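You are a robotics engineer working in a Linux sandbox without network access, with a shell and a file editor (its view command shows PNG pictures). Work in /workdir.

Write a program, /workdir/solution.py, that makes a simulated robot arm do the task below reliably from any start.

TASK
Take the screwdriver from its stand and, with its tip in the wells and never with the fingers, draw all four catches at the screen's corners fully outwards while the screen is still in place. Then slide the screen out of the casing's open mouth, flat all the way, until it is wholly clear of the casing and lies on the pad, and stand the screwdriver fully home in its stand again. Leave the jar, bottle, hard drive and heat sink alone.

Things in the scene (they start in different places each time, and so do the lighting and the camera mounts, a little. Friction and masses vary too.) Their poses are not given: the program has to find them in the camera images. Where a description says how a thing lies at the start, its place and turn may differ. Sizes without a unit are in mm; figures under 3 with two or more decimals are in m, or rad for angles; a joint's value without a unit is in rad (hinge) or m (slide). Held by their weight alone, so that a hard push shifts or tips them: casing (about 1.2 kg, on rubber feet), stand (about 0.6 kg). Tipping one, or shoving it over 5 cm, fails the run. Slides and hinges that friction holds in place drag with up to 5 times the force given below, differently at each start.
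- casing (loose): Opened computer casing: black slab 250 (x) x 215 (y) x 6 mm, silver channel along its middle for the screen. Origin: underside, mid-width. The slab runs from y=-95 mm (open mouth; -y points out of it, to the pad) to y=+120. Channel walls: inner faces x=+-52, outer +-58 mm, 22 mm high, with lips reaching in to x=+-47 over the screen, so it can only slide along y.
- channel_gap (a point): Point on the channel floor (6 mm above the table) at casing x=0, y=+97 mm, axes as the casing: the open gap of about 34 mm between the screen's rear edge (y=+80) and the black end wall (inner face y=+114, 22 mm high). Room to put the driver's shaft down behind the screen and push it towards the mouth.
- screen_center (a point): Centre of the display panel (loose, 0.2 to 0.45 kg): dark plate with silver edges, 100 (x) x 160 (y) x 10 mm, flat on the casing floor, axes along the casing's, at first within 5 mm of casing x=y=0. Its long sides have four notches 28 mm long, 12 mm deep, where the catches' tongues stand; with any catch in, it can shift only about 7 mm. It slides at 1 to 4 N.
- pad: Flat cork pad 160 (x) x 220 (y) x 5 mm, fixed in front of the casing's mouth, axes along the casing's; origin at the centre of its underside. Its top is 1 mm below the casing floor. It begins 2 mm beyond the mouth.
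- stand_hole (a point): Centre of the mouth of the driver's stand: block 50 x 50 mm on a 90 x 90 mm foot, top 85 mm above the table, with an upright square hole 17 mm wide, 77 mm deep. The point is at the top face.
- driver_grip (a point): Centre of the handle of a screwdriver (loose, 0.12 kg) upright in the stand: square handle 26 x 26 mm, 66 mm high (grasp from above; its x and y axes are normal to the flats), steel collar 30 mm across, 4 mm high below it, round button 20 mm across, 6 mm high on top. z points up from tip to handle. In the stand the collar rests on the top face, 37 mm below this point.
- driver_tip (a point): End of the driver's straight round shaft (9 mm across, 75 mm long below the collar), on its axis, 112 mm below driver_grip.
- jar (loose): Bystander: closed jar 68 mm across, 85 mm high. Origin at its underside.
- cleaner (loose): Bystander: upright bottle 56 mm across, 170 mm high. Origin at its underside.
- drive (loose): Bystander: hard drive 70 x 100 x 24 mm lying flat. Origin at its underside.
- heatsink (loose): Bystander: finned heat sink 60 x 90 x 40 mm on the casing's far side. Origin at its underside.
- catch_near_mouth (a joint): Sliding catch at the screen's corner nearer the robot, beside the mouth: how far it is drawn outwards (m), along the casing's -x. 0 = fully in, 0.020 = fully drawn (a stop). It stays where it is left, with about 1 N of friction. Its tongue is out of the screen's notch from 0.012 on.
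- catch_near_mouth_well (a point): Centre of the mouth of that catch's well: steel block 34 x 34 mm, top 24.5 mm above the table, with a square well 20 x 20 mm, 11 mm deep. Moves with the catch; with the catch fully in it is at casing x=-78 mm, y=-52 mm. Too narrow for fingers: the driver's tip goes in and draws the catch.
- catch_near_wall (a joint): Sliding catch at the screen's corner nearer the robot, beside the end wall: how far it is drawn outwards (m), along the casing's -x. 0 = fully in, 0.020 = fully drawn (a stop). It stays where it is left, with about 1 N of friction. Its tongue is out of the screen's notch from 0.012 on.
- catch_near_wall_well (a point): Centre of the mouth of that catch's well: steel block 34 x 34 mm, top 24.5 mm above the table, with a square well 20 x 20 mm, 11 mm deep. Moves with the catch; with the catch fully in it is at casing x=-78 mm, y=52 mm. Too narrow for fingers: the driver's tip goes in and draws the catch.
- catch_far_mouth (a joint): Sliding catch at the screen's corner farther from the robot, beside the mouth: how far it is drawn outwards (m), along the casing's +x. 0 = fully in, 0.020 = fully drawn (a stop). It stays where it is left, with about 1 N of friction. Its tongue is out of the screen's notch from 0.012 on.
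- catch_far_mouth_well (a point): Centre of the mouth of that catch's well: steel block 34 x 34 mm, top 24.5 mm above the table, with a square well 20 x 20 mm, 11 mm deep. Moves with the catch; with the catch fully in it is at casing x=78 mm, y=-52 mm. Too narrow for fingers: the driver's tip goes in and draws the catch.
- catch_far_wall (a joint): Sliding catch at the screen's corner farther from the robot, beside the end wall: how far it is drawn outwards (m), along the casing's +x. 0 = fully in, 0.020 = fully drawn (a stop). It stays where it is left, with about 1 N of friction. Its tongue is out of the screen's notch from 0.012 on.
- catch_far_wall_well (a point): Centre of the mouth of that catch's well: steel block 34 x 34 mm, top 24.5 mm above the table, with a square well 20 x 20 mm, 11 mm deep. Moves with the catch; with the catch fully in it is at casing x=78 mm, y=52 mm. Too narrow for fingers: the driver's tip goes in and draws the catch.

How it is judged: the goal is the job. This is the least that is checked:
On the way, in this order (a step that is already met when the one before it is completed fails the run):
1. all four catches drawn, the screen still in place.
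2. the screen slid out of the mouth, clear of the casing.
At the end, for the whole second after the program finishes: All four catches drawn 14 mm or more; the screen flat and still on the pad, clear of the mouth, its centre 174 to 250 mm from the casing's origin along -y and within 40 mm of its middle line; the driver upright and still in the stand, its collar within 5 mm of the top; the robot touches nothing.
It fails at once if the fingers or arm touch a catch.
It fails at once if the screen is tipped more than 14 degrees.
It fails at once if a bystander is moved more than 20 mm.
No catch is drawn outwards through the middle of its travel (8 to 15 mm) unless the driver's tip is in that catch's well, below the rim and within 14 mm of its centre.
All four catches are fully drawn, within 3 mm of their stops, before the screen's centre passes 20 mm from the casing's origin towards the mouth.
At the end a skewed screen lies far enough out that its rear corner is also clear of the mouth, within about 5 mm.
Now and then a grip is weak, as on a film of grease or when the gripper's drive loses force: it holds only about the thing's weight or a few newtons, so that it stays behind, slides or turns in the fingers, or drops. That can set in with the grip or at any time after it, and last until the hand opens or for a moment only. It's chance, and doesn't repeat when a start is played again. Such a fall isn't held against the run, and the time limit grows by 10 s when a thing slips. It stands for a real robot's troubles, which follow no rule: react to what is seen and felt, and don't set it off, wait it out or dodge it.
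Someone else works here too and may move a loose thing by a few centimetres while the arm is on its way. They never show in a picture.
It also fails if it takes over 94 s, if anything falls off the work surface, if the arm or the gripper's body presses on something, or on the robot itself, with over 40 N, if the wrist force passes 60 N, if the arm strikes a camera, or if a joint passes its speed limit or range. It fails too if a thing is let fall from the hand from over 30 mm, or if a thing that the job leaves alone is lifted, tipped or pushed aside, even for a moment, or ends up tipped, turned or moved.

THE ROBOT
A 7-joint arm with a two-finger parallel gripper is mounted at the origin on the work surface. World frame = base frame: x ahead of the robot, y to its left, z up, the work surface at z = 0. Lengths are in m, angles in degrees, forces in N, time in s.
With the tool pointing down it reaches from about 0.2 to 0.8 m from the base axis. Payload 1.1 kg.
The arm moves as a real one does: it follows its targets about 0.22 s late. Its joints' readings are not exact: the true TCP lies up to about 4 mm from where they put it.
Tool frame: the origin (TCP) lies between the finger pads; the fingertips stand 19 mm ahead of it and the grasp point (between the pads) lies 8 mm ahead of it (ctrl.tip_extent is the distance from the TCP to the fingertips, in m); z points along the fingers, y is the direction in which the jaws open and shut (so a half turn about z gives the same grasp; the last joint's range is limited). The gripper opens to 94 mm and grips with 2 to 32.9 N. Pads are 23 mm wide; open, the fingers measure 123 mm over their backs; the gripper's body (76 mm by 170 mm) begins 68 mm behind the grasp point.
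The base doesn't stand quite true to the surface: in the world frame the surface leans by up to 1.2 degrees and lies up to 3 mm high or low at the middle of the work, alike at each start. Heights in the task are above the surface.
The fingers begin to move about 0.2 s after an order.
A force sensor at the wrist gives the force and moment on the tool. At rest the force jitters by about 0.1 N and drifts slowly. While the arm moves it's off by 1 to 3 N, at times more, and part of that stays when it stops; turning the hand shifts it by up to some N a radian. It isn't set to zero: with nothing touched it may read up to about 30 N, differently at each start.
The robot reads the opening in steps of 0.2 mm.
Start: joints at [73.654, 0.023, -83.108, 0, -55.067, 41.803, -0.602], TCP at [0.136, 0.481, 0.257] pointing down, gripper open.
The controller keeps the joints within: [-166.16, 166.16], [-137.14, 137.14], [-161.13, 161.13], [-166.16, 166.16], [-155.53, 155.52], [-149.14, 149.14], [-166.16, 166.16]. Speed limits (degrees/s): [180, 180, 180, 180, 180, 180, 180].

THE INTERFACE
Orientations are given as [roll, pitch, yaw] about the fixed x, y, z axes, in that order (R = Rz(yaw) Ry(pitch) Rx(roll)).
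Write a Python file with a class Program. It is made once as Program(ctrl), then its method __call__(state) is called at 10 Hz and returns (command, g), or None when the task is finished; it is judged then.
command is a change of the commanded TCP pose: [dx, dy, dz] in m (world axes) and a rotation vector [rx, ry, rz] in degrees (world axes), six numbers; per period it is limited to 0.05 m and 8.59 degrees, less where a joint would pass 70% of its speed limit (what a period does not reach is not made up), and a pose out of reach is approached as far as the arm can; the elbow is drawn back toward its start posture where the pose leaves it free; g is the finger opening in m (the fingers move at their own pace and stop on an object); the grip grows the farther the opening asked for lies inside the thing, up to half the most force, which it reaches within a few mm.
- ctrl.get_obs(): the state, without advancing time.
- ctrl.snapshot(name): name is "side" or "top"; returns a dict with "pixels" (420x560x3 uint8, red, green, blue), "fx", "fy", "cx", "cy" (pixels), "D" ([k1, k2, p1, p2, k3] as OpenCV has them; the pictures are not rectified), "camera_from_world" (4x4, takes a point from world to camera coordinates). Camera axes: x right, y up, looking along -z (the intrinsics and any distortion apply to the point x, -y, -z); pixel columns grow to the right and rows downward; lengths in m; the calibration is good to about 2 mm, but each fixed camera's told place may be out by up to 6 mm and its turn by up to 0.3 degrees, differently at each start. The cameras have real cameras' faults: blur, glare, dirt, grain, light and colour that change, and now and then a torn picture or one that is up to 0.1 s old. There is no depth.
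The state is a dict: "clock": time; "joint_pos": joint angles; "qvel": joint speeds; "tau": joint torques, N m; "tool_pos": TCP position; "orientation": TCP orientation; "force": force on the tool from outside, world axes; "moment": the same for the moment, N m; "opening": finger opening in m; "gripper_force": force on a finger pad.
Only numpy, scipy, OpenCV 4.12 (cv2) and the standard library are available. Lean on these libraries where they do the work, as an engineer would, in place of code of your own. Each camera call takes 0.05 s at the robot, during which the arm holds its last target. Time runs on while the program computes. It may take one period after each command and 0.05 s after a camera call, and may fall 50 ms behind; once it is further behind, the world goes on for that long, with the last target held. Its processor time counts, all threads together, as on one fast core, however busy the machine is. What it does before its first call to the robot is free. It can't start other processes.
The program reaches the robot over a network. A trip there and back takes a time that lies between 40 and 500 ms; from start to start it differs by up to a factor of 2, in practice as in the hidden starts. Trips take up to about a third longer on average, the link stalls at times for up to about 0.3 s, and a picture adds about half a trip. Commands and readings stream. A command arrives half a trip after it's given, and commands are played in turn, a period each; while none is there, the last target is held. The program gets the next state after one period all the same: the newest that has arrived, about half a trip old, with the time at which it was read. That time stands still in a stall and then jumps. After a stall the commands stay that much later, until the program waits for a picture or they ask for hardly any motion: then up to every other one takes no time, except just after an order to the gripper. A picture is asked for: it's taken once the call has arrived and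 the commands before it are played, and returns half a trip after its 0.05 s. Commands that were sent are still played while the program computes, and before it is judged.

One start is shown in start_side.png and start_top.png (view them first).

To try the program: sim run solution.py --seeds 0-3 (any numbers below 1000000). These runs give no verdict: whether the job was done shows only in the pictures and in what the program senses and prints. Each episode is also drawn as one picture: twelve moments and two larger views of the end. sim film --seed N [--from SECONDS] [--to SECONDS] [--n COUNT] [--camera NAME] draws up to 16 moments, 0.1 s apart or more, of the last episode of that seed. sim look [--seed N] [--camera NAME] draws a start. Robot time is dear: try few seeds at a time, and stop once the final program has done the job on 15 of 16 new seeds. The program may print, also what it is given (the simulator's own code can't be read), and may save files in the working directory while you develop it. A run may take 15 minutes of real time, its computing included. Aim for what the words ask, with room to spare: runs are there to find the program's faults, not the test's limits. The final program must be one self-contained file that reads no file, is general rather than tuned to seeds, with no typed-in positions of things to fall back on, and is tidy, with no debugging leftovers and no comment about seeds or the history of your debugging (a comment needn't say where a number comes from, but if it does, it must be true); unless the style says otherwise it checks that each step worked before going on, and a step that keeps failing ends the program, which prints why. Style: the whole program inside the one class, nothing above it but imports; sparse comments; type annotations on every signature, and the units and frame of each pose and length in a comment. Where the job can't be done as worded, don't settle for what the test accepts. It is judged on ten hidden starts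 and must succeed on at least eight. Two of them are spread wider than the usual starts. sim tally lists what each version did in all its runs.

View /workdir/start_side.png

View /workdir/start_top.png

```bash
cd /workdir; ls -la; sim --help; sim run --help; sim look --help; sim film --help; nproc; python3 -c "import cv2,scipy,numpy;print(cv2.__version__,scipy.__version__,numpy.__version__)"; pip list 2>/dev/null
```

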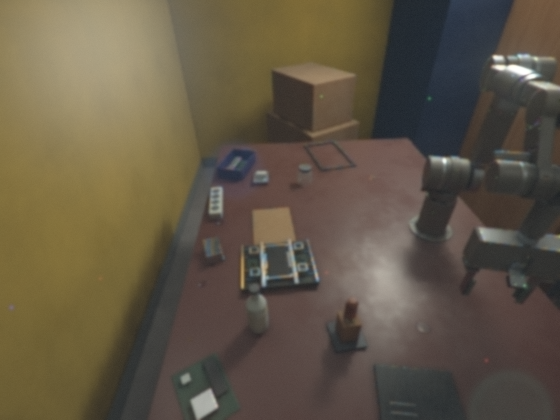

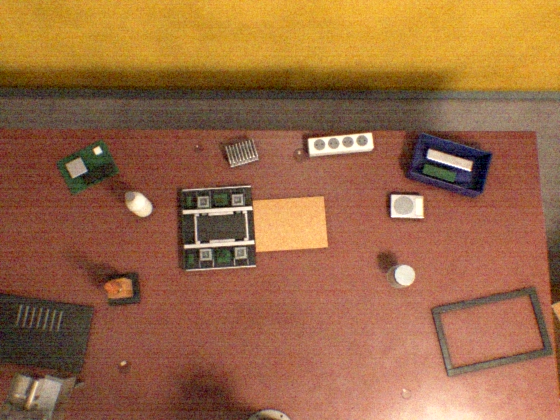

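```text
total 704
drwxr-xr-x  3 agent agent   4096 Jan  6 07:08 .
drwxr-xr-x 23 root  root    4096 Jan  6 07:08 ..
drwxr-xr-x  2 agent agent   4096 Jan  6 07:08 pics
-rw-r--r--  1 agent agent 252580 Jan  1  1970 start_side.png
-rw-r--r--  1 agent agent 454558 Jan  1  1970 start_top.png
usage: sim [-h] {run,look,film,tally} ...

positional arguments:
  {run,look,film,tally}

options:
  -h, --help            show this help message and exit
usage: sim run [-h] [--seeds SEEDS] [--film] program

positional arguments:
  program

options:
  -h, --help     show this help message and exit
  --seeds SEEDS
  --film
usage: sim look [-h] [--seed SEED] [--camera CAMERA]

options:
  -h, --help       show this help message and exit
  --seed SEED
  --camera CAMERA
usage: sim film [-h] [--seed SEED] [--from START] [--to STOP] [--n N]
                [--camera CAMERA]

options:
  -h, --help       show this help message and exit
  --seed SEED
  --from START
  --to STOP
  --n N
  --camera CAMERA
4
4.12.0 1.16.1 2.3.5
```

```bash
cd /workdir; mkdir -p d; cat > probe.py <<'E'
import numpy as np, pickle, os, time
class Program:
    def __init__(s, ctrl):
        s.c=ctrl
        print([a for a in dir(ctrl) if not a.startswith('_')], ctrl.tip_extent)
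        o=ctrl.get_obs(); print(o)
        d={'obs':o,'top':[],'side':[]}
        for i in range(3):
            for n in ('top','side'):
                d[n].append(ctrl.snapshot(n)); print(ctrl.get_obs()['clock'])
        for n in ('top','side'): print({k:v for k,v in d[n][0].items() if k!='pixels'})
        k=len([f for f in os.listdir('d') if f.startswith('s')])
        pickle.dump(d,open('d/s%d_%d.pkl'%(k,os.getpid()),'wb'))
    def __call__(s,st): return None
E
sim run probe.py --seeds 0-1; ls d pics; sim look --seed 2; sim tally
```

```text
seed 0: ran (2.11 s)
  peaks (forces smoothed over 0.04 s; joint_speed as a share of its limit): {'wrist_N': 0.02, 'joint_speed': 0.0}
  printed:
    ['PlanningError', 'get_obs', 'snapshot', 'tip_extent'] 0.019
    {'clock': 0.0, 'joint_pos': array([ 7.36536014e+01,  5.67490145e-02, -8.31665270e+01,  5.45727674e-03,
           -5.50797119e+01,  4.18022301e+01, -6.01292862e-01]), 'qvel': array([-0.13348027, -0.04488676, -0.10718461, -0.00631338,  0.15058291,
            0.24645713,  0.01924119]), 'tau': array([ -0.04484903, -16.08116628,  15.7986662 ,  -0.456128  ,
             1.31665797,   0.01807828,   0.02304734]), 'tool_pos': array([0.13551532, 0.48085416, 0.25666524]), 'orientation': array([ 1.79993477e+02, -1.05155364e-01, -1.05744451e+02]), 'force': array([ 2.41783042,  4.65631208, -7.79991203]), 'moment': array([ 0.19741161, -0.01927814,  0.0484764 ]), 'gripper_force': 0.0, 'opening': 0.094068}
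    0.1083
    0.2417
    0.3833
    0.5167
    0.65
    0.7833
    {'fx': 517.8833333333333, 'fy': 517.8833333333333, 'cx': 274.71666666666664, 'cy': 230.14999999999998, 'D': array([0.0107, 0.    , 0.    , 0.    , 0.    ]), 'camera_from_world': array([[-0.00730251, -0.99990691, -0.01152581, -0.00599979],
           [ 0.98477114, -0.00919318,  0.17361244, -0.60522577],
           [-0.17370224, -0.01008248,  0.98474661, -1.47311184],
           [ 0.        ,  0.        ,  0.        ,  1.        ]])}
    {'fx': 304.71000000000004, 'fy': 304.71000000000004, 'cx': 283.5833333333333, 'cy': 213.18666666666667, 'D': array([0., 0., 0., 0., 0.]), 'camera_from_world': array([[-0.99983986, -0.0069306 ,  0.01649923,  0.59750329],
           [ 0.01728148, -0.61340541,  0.7895791 , -0.08996408],
           [ 0.00464846,  0.78973779,  0.61342694, -1.19564483],
           [ 0.        ,  0.        ,  0.        ,  1.        ]])}
seed 1: ran (2.12 s)
  peaks (forces smoothed over 0.04 s; joint_speed as a share of its limit): {'wrist_N': 0.02, 'joint_speed': 0.0}
  printed:
    ['PlanningError', 'get_obs', 'snapshot', 'tip_extent'] 0.019
    {'clock': 0.0, 'joint_pos': array([ 7.36538064e+01,  5.69368679e-02, -8.31668129e+01,  5.25324242e-03,
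           -5.50796540e+01,  4.18027723e+01, -6.01698018e-01]), 'qvel': array([-0.11433212,  0.00374268,  0.14264015,  0.10696611,  0.16701981,
            0.1470633 ,  0.0567559 ]), 'tau': array([ -0.04149562, -16.05621374,  15.81066181,  -0.42642478,
             1.33888538,   0.02766181,   0.02265665]), 'tool_pos': array([0.1355138 , 0.48085057, 0.25666122]), 'orientation': array([ 1.79993669e+02, -1.06115387e-01, -1.05743865e+02]), 'force': array([ 0.69595531, -4.43240875, -2.01113501]), 'moment': array([ 0.00821537, -0.02640269,  0.05056766]), 'gripper_force': 0.0, 'opening': 0.094068}
    0.1083
    0.25
    0.3833
    0.5167
    0.65
    0.7917
    {'fx': 517.8833333333333, 'fy': 517.8833333333333, 'cx': 274.71666666666664, 'cy': 230.14999999999998, 'D': array([0.0107, 0.    , 0.    , 0.    , 0.    ]), 'camera_from_world': array([[-0.01986661, -0.99964428, -0.01779391,  0.01836726],
           [ 0.98347797, -0.02274214,  0.17959366, -0.60080035],
           [-0.17993445, -0.013932  ,  0.98357994, -1.49312497],
           [ 0.        ,  0.        ,  0.        ,  1.        ]])}
    {'fx': 304.71000000000004, 'fy': 304.71000000000004, 'cx': 283.5833333333333, 'cy': 213.18666666666667, 'D': array([0., 0., 0., 0., 0.]), 'camera_from_world': array([[-0.99956999,  0.02364117, -0.01734743,  0.59641263],
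           [-0.02826276, -0.61910361,  0.78480057, -0.05625135],
           [ 0.00781374,  0.78495339,  0.61950555, -1.21825959],
           [ 0.        ,  0.        ,  0.        ,  1.        ]])}
2 run
d:
s0_867.pkl
s1_866.pkl

pics:
picture: /workdir/pics/look_1.png
version 1, probe.py: 2 runs, on seeds 0-1; peak wrist force 0 N, highest fall 0 mm, largest shift of a thing to be left alone 0 mm
The program as it stands hasn't run.
```

```bash
cd /workdir; cat > view.py <<'E'
import pickle,sys,cv2,numpy as np
def proj(c,P):
    P=np.asarray(P,float); T=c['camera_from_world']; q=P@T[:3,:3].T+T[:3,3]
    x=q[...,0]/-q[...,2]; y=q[...,1]/q[...,2]; r=1+c['D'][0]*(x*x+y*y)
    return np.stack([c['fx']*x*r+c['cx'],c['fy']*y*r+c['cy']],-1)
def ortho(c,img,x0,x1,y0,y1,z,res):
    X,Y=np.meshgrid(np.arange(x1,x0,-res),np.arange(y1,y0,-res),indexing='ij')
    uv=proj(c,np.stack([X,Y,X*0+z],-1)).astype(np.float32)
    return cv2.remap(img,uv[...,0],uv[...,1],cv2.INTER_CUBIC)
if __name__=='__main__':
  for f in sys.argv[1:]:
    d=pickle.load(open(f,'rb'))
    o=[]
    for n in ('top','side'):
        im=np.mean([c['pixels'] for c in d[n]],0).astype(np.uint8)
        print(np.linalg.inv(d[n][0]['camera_from_world'])[:3,3])
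        o.append(ortho(d[n][0],im,.3,.85,-.35,.55,0.02,.0007))
    cv2.imwrite(f[:-4]+'.png',np.vstack(o)[...,::-1])
E
python3 view.py d/*.pkl; ls d pics
```

View /workdir/d/s0_867.png

View /workdir/d/s1_866.png

View /workdir/pics/look_1.png

```text
[ 0.32257418 -0.01610497  1.57683453]
[0.60408552 0.90735168 0.80921089]
[ 0.34008224 -0.02641581  1.55564745]
[0.60452022 0.89320251 0.79461617]
d:
s0_867.pkl
s0_867.png
s1_866.pkl
s1_866.png

pics:
look_1.png
```

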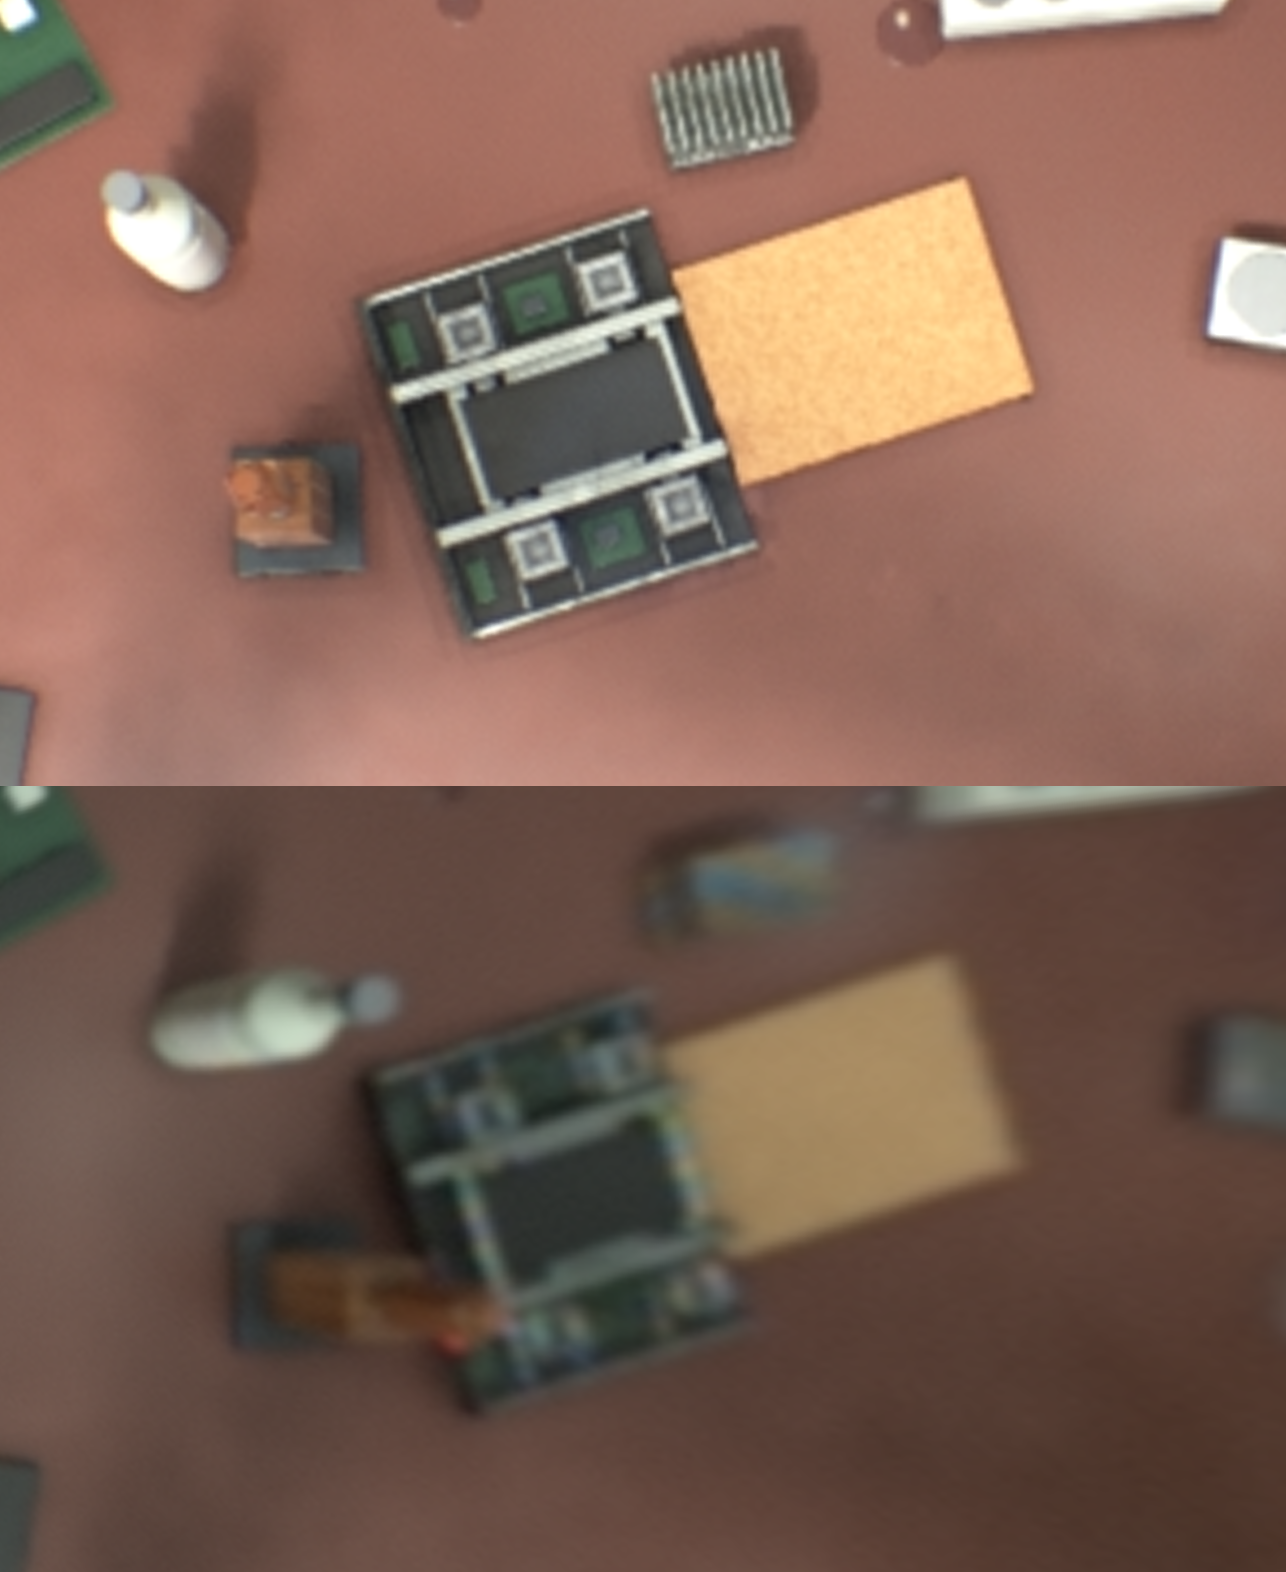

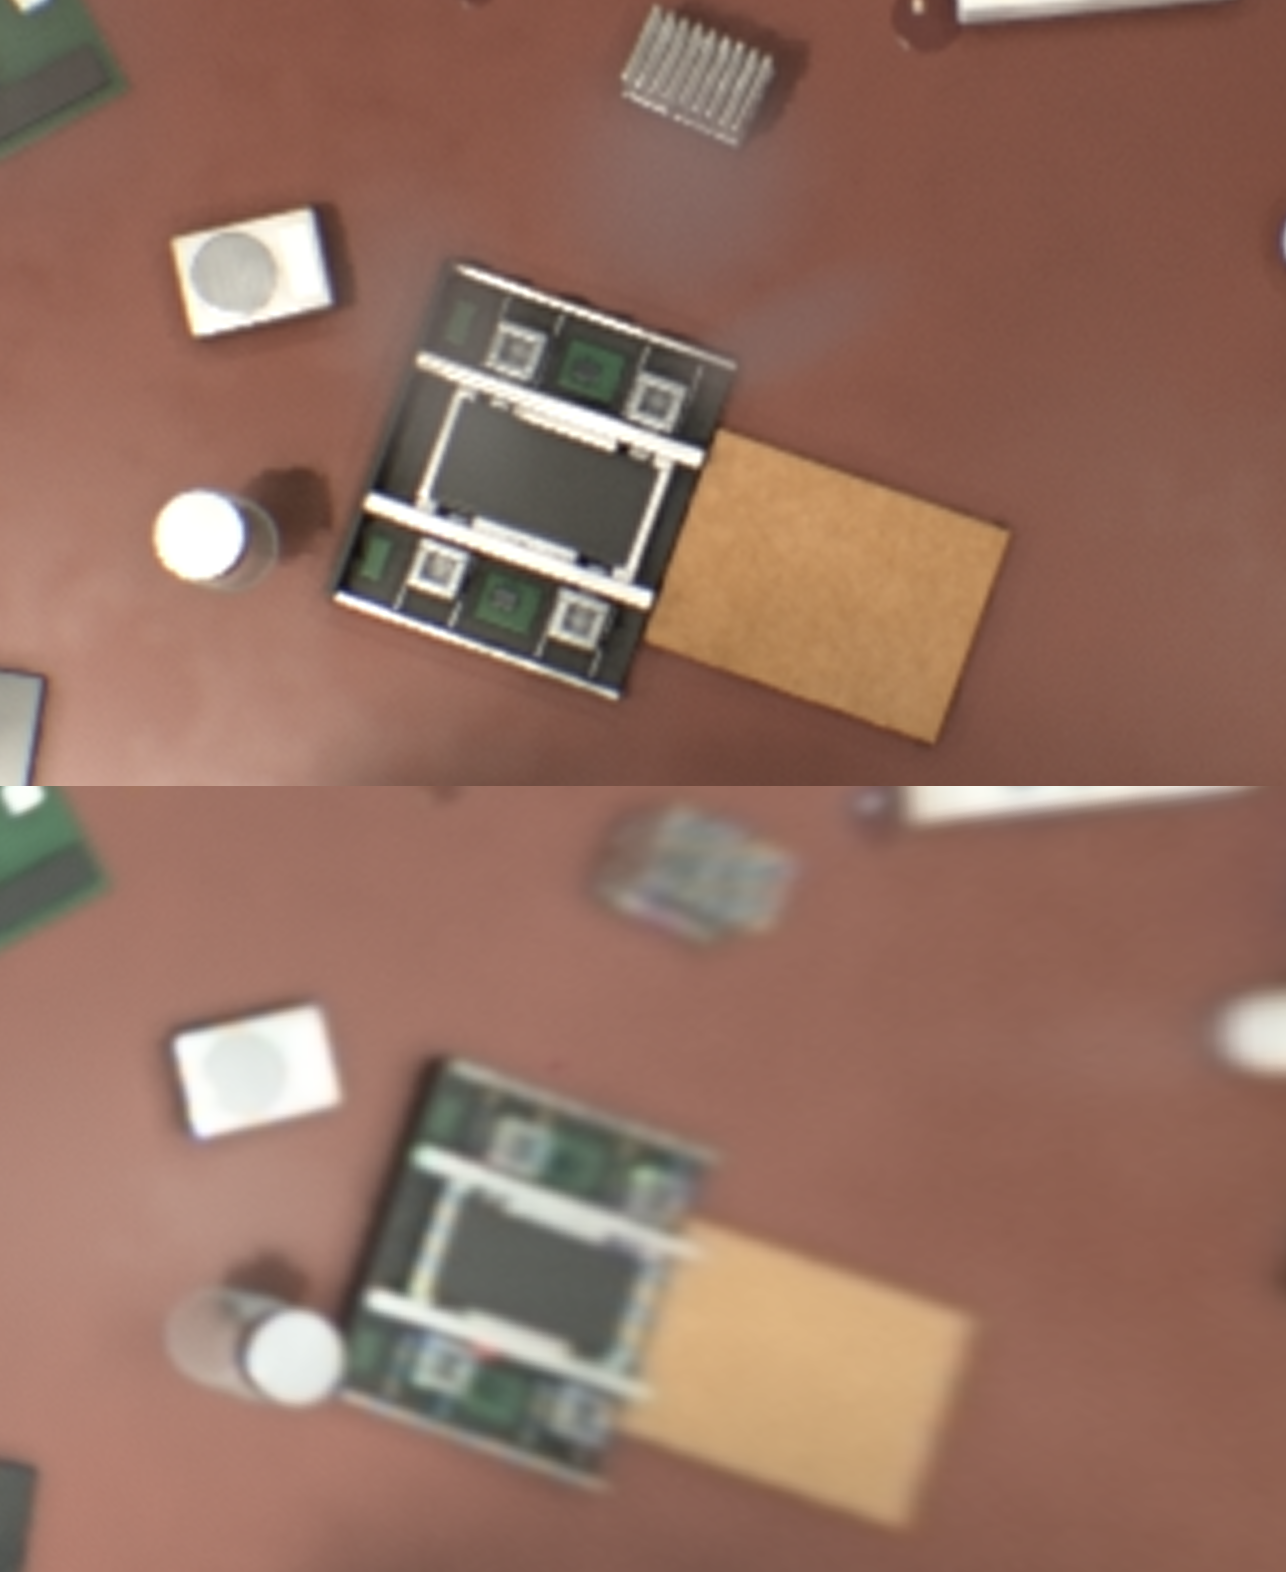

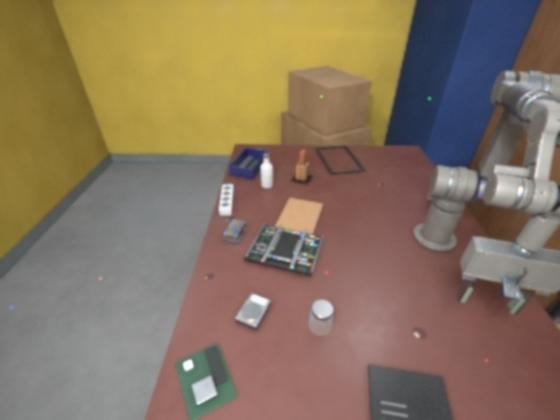

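```bash
cd /workdir; mv d/s0_867.pkl d/a0.pkl; mv d/s1_866.pkl d/a1.pkl; rm d/*.png; cat > probe.py <<'E'
import numpy as np, pickle, os, time
class Program:
    def __init__(s, ctrl):
        d={'obs':ctrl.get_obs(),'top':[],'side':[]}
        for i in range(3):
            for n in ('top','side'):
                d[n].append(ctrl.snapshot(n))
        f='d/t%d.pkl'%(abs(d['top'][0]['camera_from_world'][0,3])*1e9)
        pickle.dump(d,open(f,'wb')); print('FILE',f,ctrl.get_obs()['clock'])
    def __call__(s,st): return None
E
sim run probe.py --seeds 2-19 > log.txt; cat > ren.py <<'E'
import re,os,sys
s=None
for l in open('log.txt'):
    m=re.match(r'seed (\d+)',l)
    if m: s=m[1]
    m=re.search(r'FILE (\S+)',l)
    if m and os.path.exists(m[1]): os.rename(m[1],'d/%s%s.pkl'%(sys.argv[1],s)); print(s,l.strip())
E
python3 ren.py a
python3 - <<'E'
import pickle,cv2,numpy as np
for n in ('top','side'):
  o=[]
  for i in range(20):
    d=pickle.load(open(f'd/a{i}.pkl','rb')); im=d[n][0]['pixels']
    im=im[100:380,40:500].copy() if n=='top' else im[120:400,100:560].copy()
    cv2.putText(im,str(i),(5,20),0,.7,(255,255,0),2); o.append(im)
  cv2.imwrite(f'{n}.png',np.vstack([np.hstack(o[k:k+4]) for k in range(0,20,4)])[...,::-1])
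E
```

View /workdir/top.png

View /workdir/side.png

```text
2 FILE d/t18948364.pkl 0.7833
3 FILE d/t1229593.pkl 0.7083
4 FILE d/t1970847.pkl 0.7833
5 FILE d/t1557565.pkl 0.8583
6 FILE d/t21528280.pkl 0.6583
7 FILE d/t3414709.pkl 0.65
8 FILE d/t32723304.pkl 0.775
9 FILE d/t12930208.pkl 0.65
10 FILE d/t27359887.pkl 0.65
11 FILE d/t15670022.pkl 0.8333
12 FILE d/t9238463.pkl 0.7917
13 FILE d/t9210638.pkl 0.9167
14 FILE d/t19758320.pkl 0.8083
15 FILE d/t7106567.pkl 0.7083
16 FILE d/t19437708.pkl 0.7583
17 FILE d/t10392511.pkl 0.8667
18 FILE d/t758234.pkl 0.8667
19 FILE d/t9511262.pkl 0.8917
```

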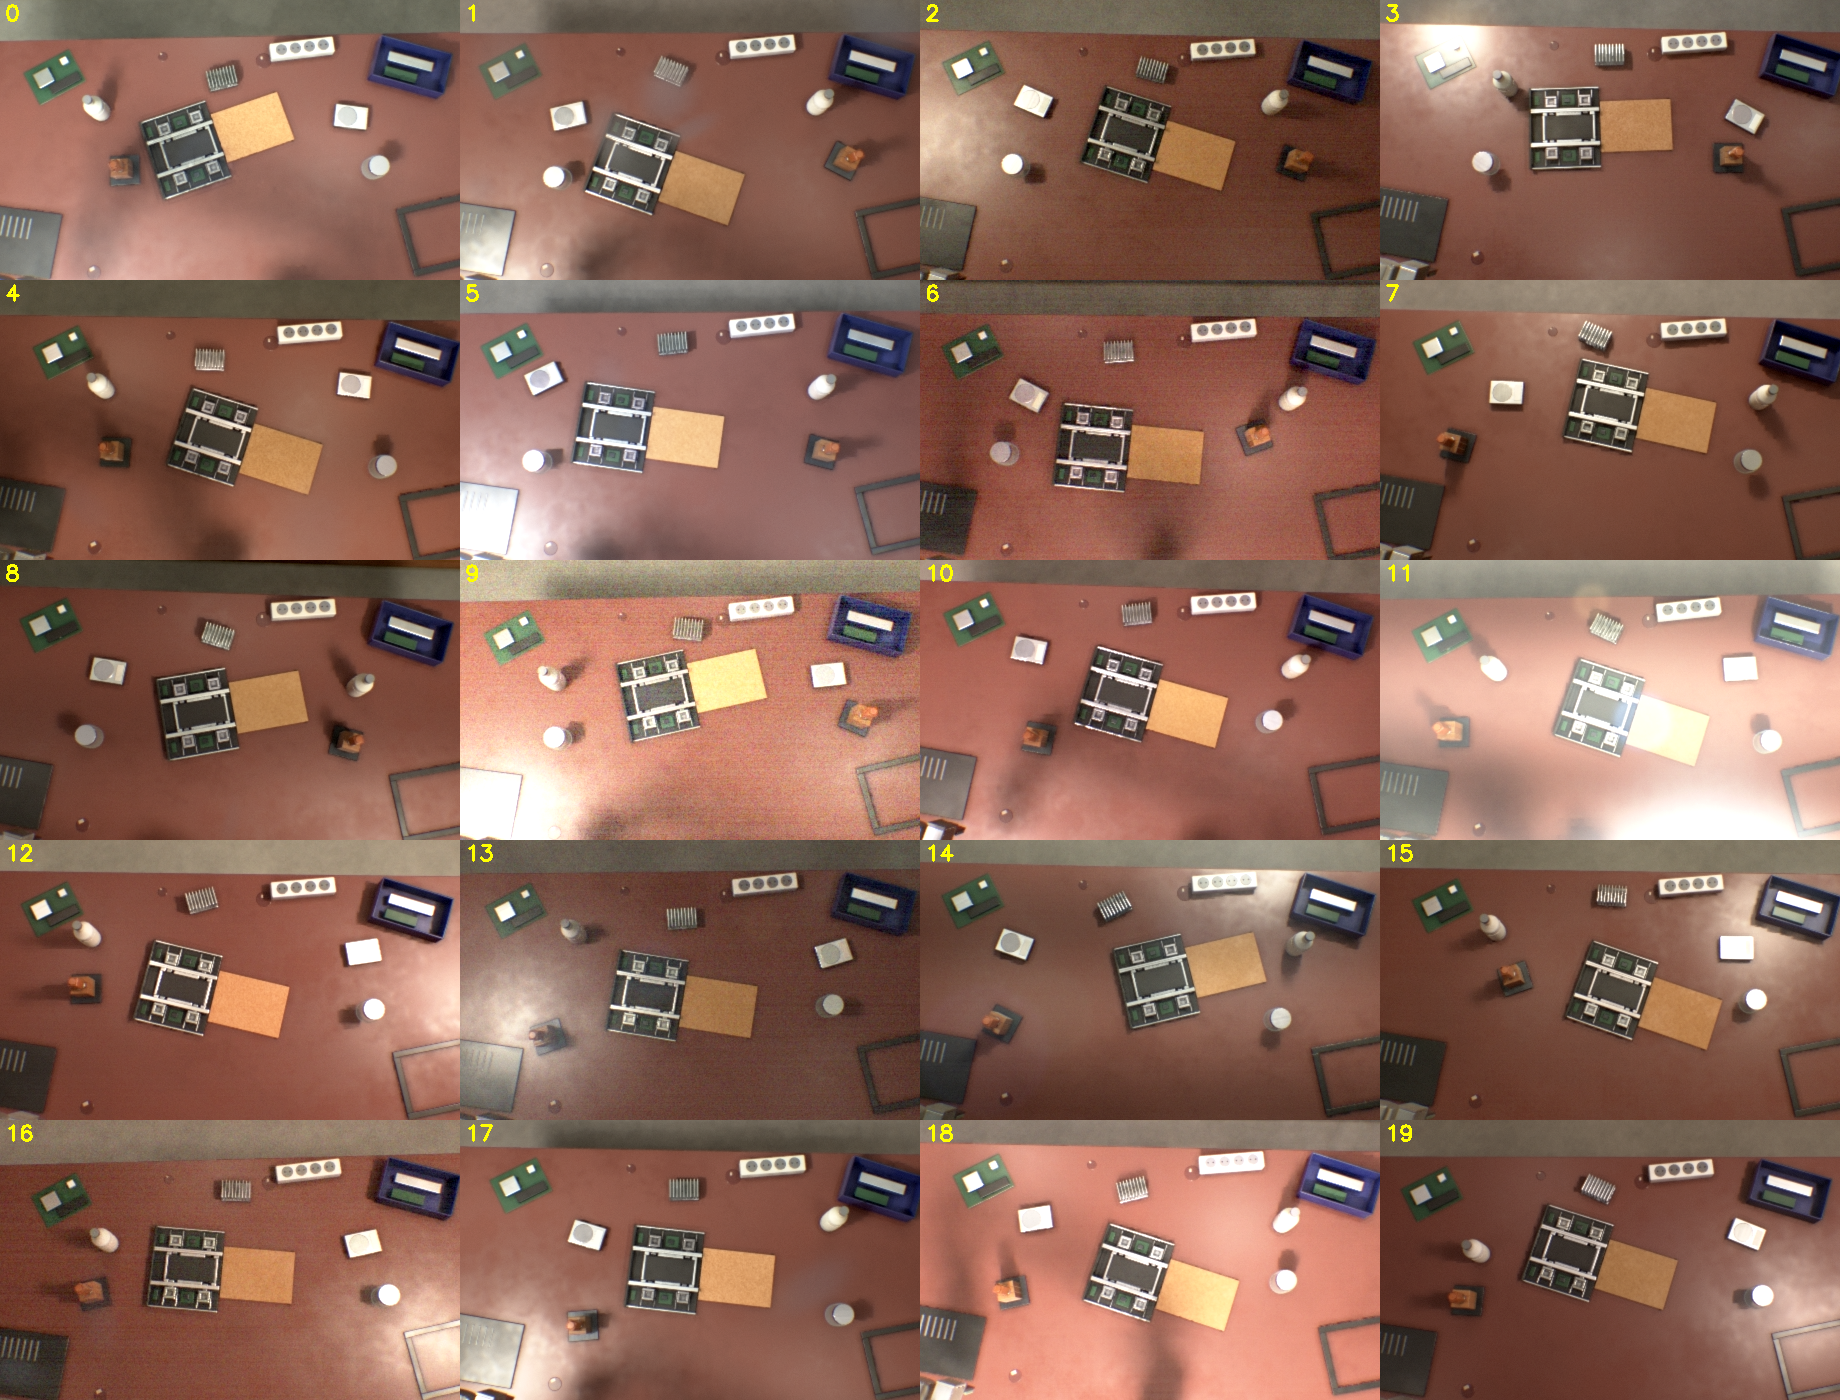

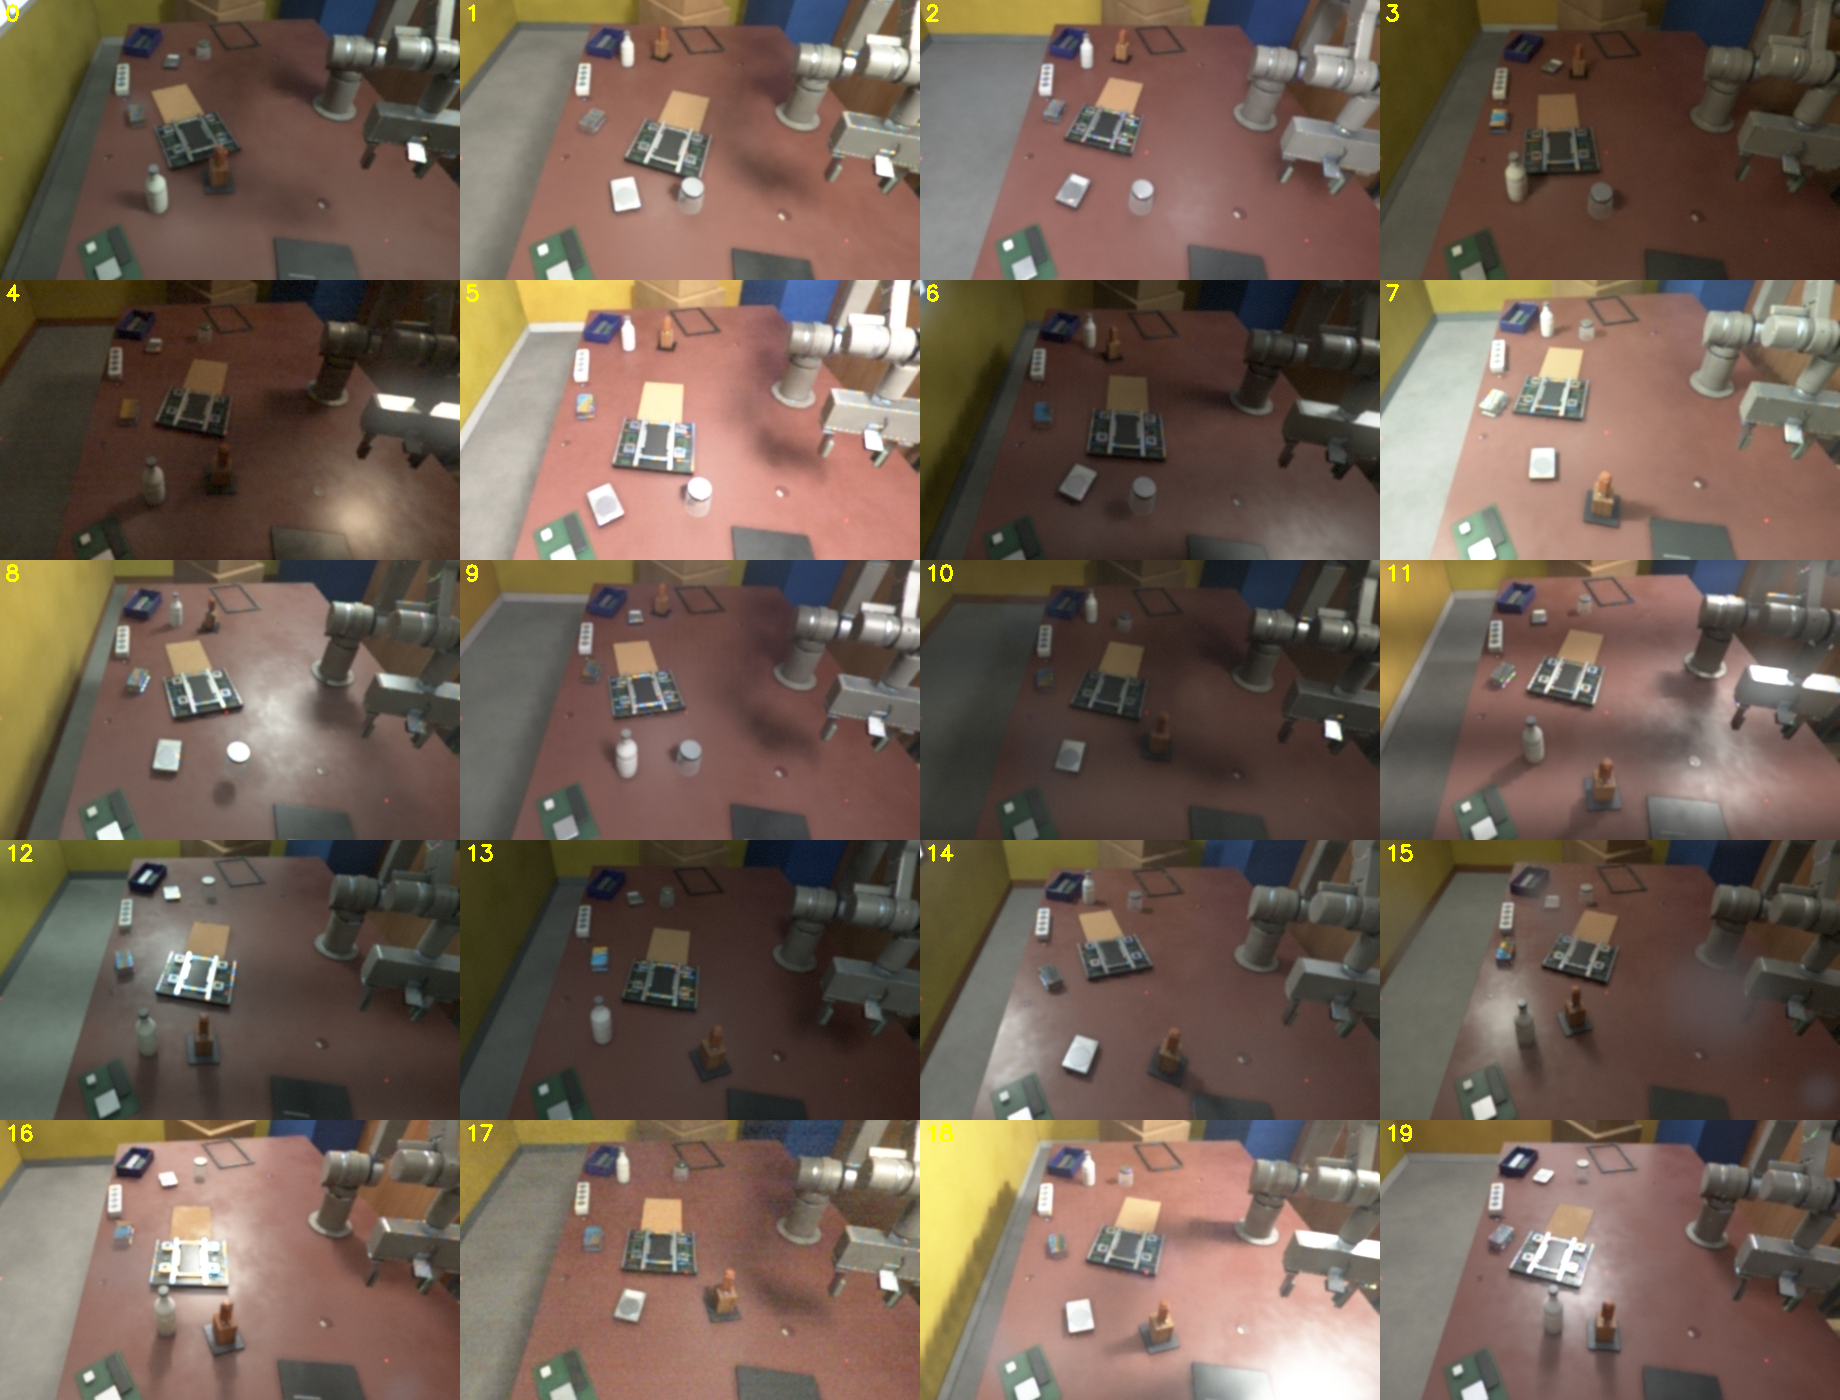

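```bash
cd /workdir; python3 - <<'E'
import pickle,cv2,numpy as np
from view import *
pos=[(122,168),(845,160),(1297,162),(1730,158),(115,452),(823,452),(1255,437),(1455,445),(347,742),(860,717),(1038,738),(1452,732),(85,988),(547,1036),(1000,1023),(1514,977),(92,1293),(582,1325),(1011,1291),(1465,1300)]
o=[]
for i in range(20):
    d=pickle.load(open(f'd/a{i}.pkl','rb'))
    u,v=pos[i][0]%460+40,pos[i][1]%280+100
    c=d['top'][0]; T=np.linalg.inv(c['camera_from_world']); r=T[:3,:3]@[(u-c['cx'])/c['fx'],-(v-c['cy'])/c['fy'],-1]
    P=T[:3,3]+r*(0.03-T[2,3])/r[2]; print(i,P.round(3))
    t=[]
    for n in ('top','side'):
        im=np.mean([c['pixels'] for c in d[n]],0).astype(np.uint8)
        uv=proj(d[n][0],P+[0,0,.03]); p=cv2.getRectSubPix(im,(60,60),tuple(uv)).astype(float); p=(p/np.percentile(p,99.5)*255).clip(0,255).astype(np.uint8)
        t.append(cv2.resize(p,(240,240),interpolation=cv2.INTER_CUBIC))
    o.append(np.hstack(t))
cv2.imwrite('x.png',np.vstack([np.hstack(o[k:k+4]) for k in range(0,20,4)])[...,::-1])
E
```

View /workdir/x.png

```text
0 [0.498 0.347 0.03 ]
1 [ 0.516 -0.454  0.03 ]
2 [ 0.523 -0.441  0.03 ]
3 [ 0.511 -0.333  0.03 ]
4 [0.478 0.368 0.03 ]
5 [ 0.466 -0.387  0.03 ]
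6 [ 0.534 -0.314  0.03 ]
7 [0.488 0.488 0.03 ]
8 [ 0.459 -0.356  0.03 ]
9 [ 0.521 -0.498  0.03 ]
10 [0.432 0.333 0.03 ]
11 [0.479 0.506 0.03 ]
12 [0.551 0.442 0.03 ]
13 [0.411 0.446 0.03 ]
14 [0.416 0.45  0.03 ]
15 [0.567 0.323 0.03 ]
16 [0.496 0.44  0.03 ]
17 [0.364 0.349 0.03 ]
18 [0.452 0.445 0.03 ]
19 [0.466 0.439 0.03 ]
```

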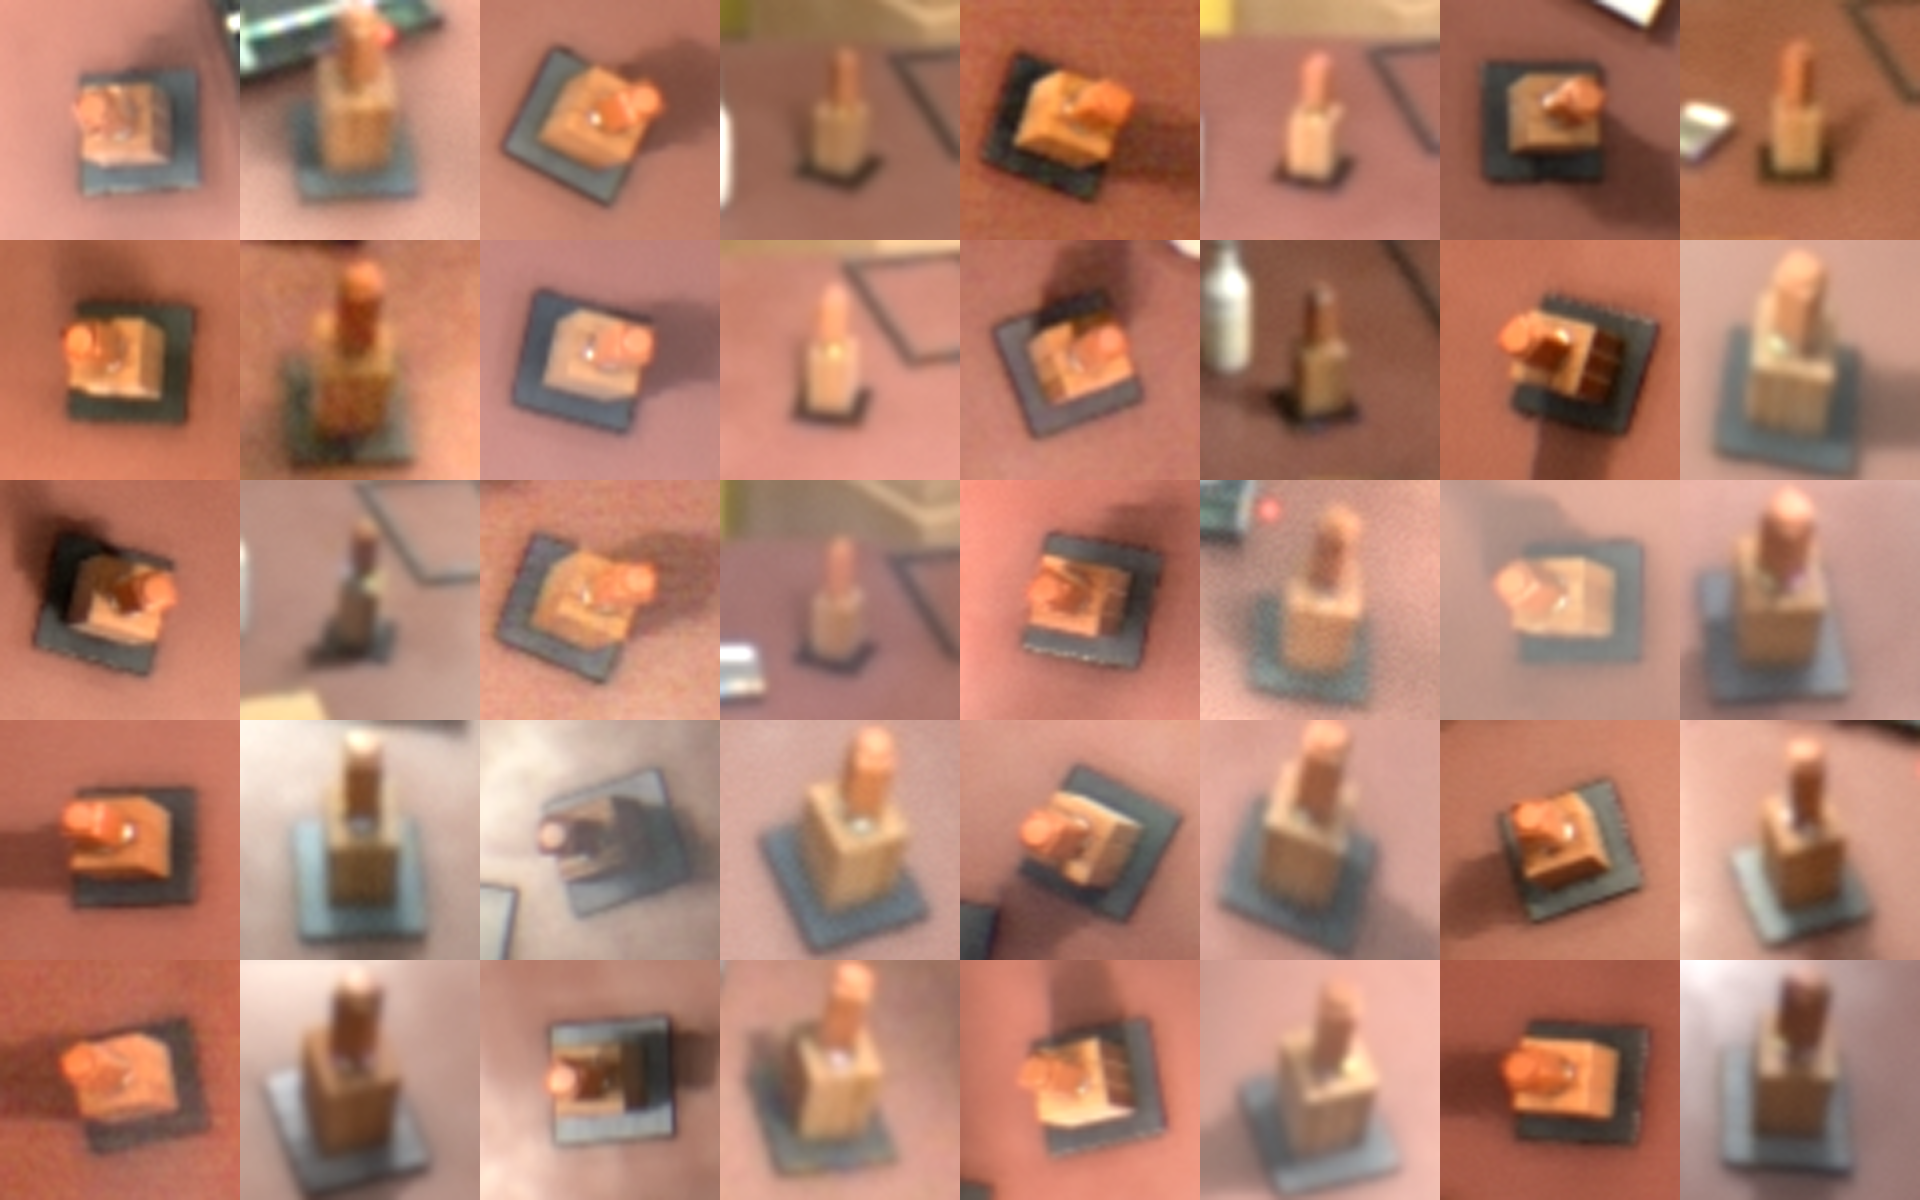

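```bash
cd /workdir; cat > cas.py <<'E'
import pickle,cv2,numpy as np,time
from view import proj
def rect(c,img,pose,xs,ys,z):
    X,Y=np.meshgrid(xs,ys,indexing='ij'); co,si=np.cos(pose[2]),np.sin(pose[2])
    uv=proj(c,np.stack([pose[0]+co*X-si*Y,pose[1]+si*X+co*Y,X*0+z],-1)).astype(np.float32)
    return cv2.remap(img,uv[...,0],uv[...,1],cv2.INTER_CUBIC,borderMode=cv2.BORDER_REPLICATE)
def templ(X,Y):
    a=abs(X); t=X*0
    t[(a>47)&(a<58)&(Y>-95)&(Y<114)]=1
    r=np.maximum(abs(a-78),abs(abs(Y)-52)); t[r<17]=.8; t[r<10]=.4
    t[(a<47)&(abs(abs(Y)-77)<3)]=1
    t[(abs(a-122)<3)&(Y>-95)&(Y<114)]=.8
    return t
from scipy.optimize import minimize
acc=[];P={}
for i in range(20):
    d=pickle.load(open(f'd/a{i}.pkl','rb')); c=d['top'][0]
    im=np.median([k['pixels'] for k in d['top']],0).astype(np.float32); g=im[...,1:].mean(2)
    xs=np.arange(.2,.9,.004); ys=np.arange(-.45,.5,.004); o=rect(c,g,(0,0,0),xs,ys,.022)
    best=(-1,)
    for a in np.radians(np.arange(-60,61,4)):
        u=np.arange(-120,121,4.); U,V=np.meshgrid(u,u,indexing='ij')
        t=cv2.GaussianBlur(templ(np.cos(a)*U+np.sin(a)*V,-np.sin(a)*U+np.cos(a)*V).astype(np.float32),(0,0),.8)
        r=cv2.matchTemplate(o,t,cv2.TM_CCOEFF_NORMED); _,m,_,l=cv2.minMaxLoc(r)
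        if m>best[0]: best=(m,xs[l[1]+30],ys[l[0]+30],a)
    X,Y=np.meshgrid(np.arange(-115,115.1,1),np.arange(-90,110.1,1),indexing='ij'); t=cv2.GaussianBlur(templ(X,Y),(0,0),2)[::2,::2]
    f=lambda p:-np.corrcoef(rect(c,g,p,X[::2,0]/1e3,Y[0,::2]/1e3,.022).ravel(),t.ravel())[0,1]
    r=minimize(f,best[1:],method='Nelder-Mead',options=dict(initial_simplex=np.array(best[1:])+np.vstack([np.zeros(3),np.diag([.002,.002,.02])]),xatol=1e-4))
    print(i,np.round(best,3),r.x.round(4),r.fun); P[i]=r.x
    acc.append(rect(c,im,r.x,np.arange(.15,-.15,-.0003),np.arange(.15,-.35,-.0003),.022))
cv2.imwrite('x.png',np.mean(acc,0)[...,::-1].clip(0,255).astype(np.uint8))
E
python3 cas.py
```

View /workdir/x.png

```text
0 [0.663 0.556 0.15  0.279] [0.558  0.1485 0.3147] -0.8501846871345472
1 [ 0.8    0.512  0.17  -0.349] [ 0.5111  0.1685 -0.3418] -0.82222913315019
2 [ 0.737  0.604  0.07  -0.279] [ 0.6031  0.0695 -0.2902] -0.809414194475278
3 [0.779 0.6   0.158 0.07 ] [0.5991 0.1572 0.0567] -0.829687622793115
4 [ 0.725  0.528  0.066 -0.279] [ 0.5276  0.0644 -0.3017] -0.8266037751845259
5 [ 0.708  0.556  0.226 -0.14 ] [ 0.5541  0.2266 -0.1581] -0.8148008121112269
6 [ 0.786  0.5    0.158 -0.07 ] [ 0.4999  0.1595 -0.0883] -0.8442370490184379
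7 [ 0.767  0.628  0.034 -0.209] [ 0.6267  0.0326 -0.1904] -0.8375305501148949
8 [0.768 0.54  0.082 0.209] [0.5388 0.0814 0.1958] -0.8574285025605903
9 [0.703 0.612 0.102 0.209] [0.6123 0.103  0.1875] -0.8188587223362154
10 [ 0.713  0.572  0.086 -0.279] [ 0.5709  0.0851 -0.2498] -0.8253560652121581
11 [ 0.637  0.552  0.05  -0.349] [ 0.5514  0.0495 -0.3307] -0.7606739199607941
12 [ 0.756  0.556  0.15  -0.209] [ 0.5553  0.1501 -0.2302] -0.8215387765159354
13 [ 0.753  0.532  0.138 -0.14 ] [ 0.5327  0.1398 -0.1703] -0.8326211802502409
14 [ 0.684  0.56  -0.022  0.279] [ 0.5611 -0.0216  0.2547] -0.8202077102222936
15 [ 0.759  0.532  0.01  -0.349] [ 0.5335  0.0113 -0.3182] -0.8605479179399987
16 [ 0.665  0.568  0.142 -0.14 ] [ 0.567   0.1413 -0.1105] -0.7697421024866536
17 [ 0.721  0.536  0.098 -0.07 ] [ 0.5355  0.0989 -0.0939] -0.8102961100688112
18 [ 0.775  0.516  0.082 -0.279] [ 0.5164  0.0816 -0.2965] -0.8252047362859526
19 [ 0.756  0.612  0.126 -0.279] [ 0.6122  0.1249 -0.3043] -0.8235361928052867
```

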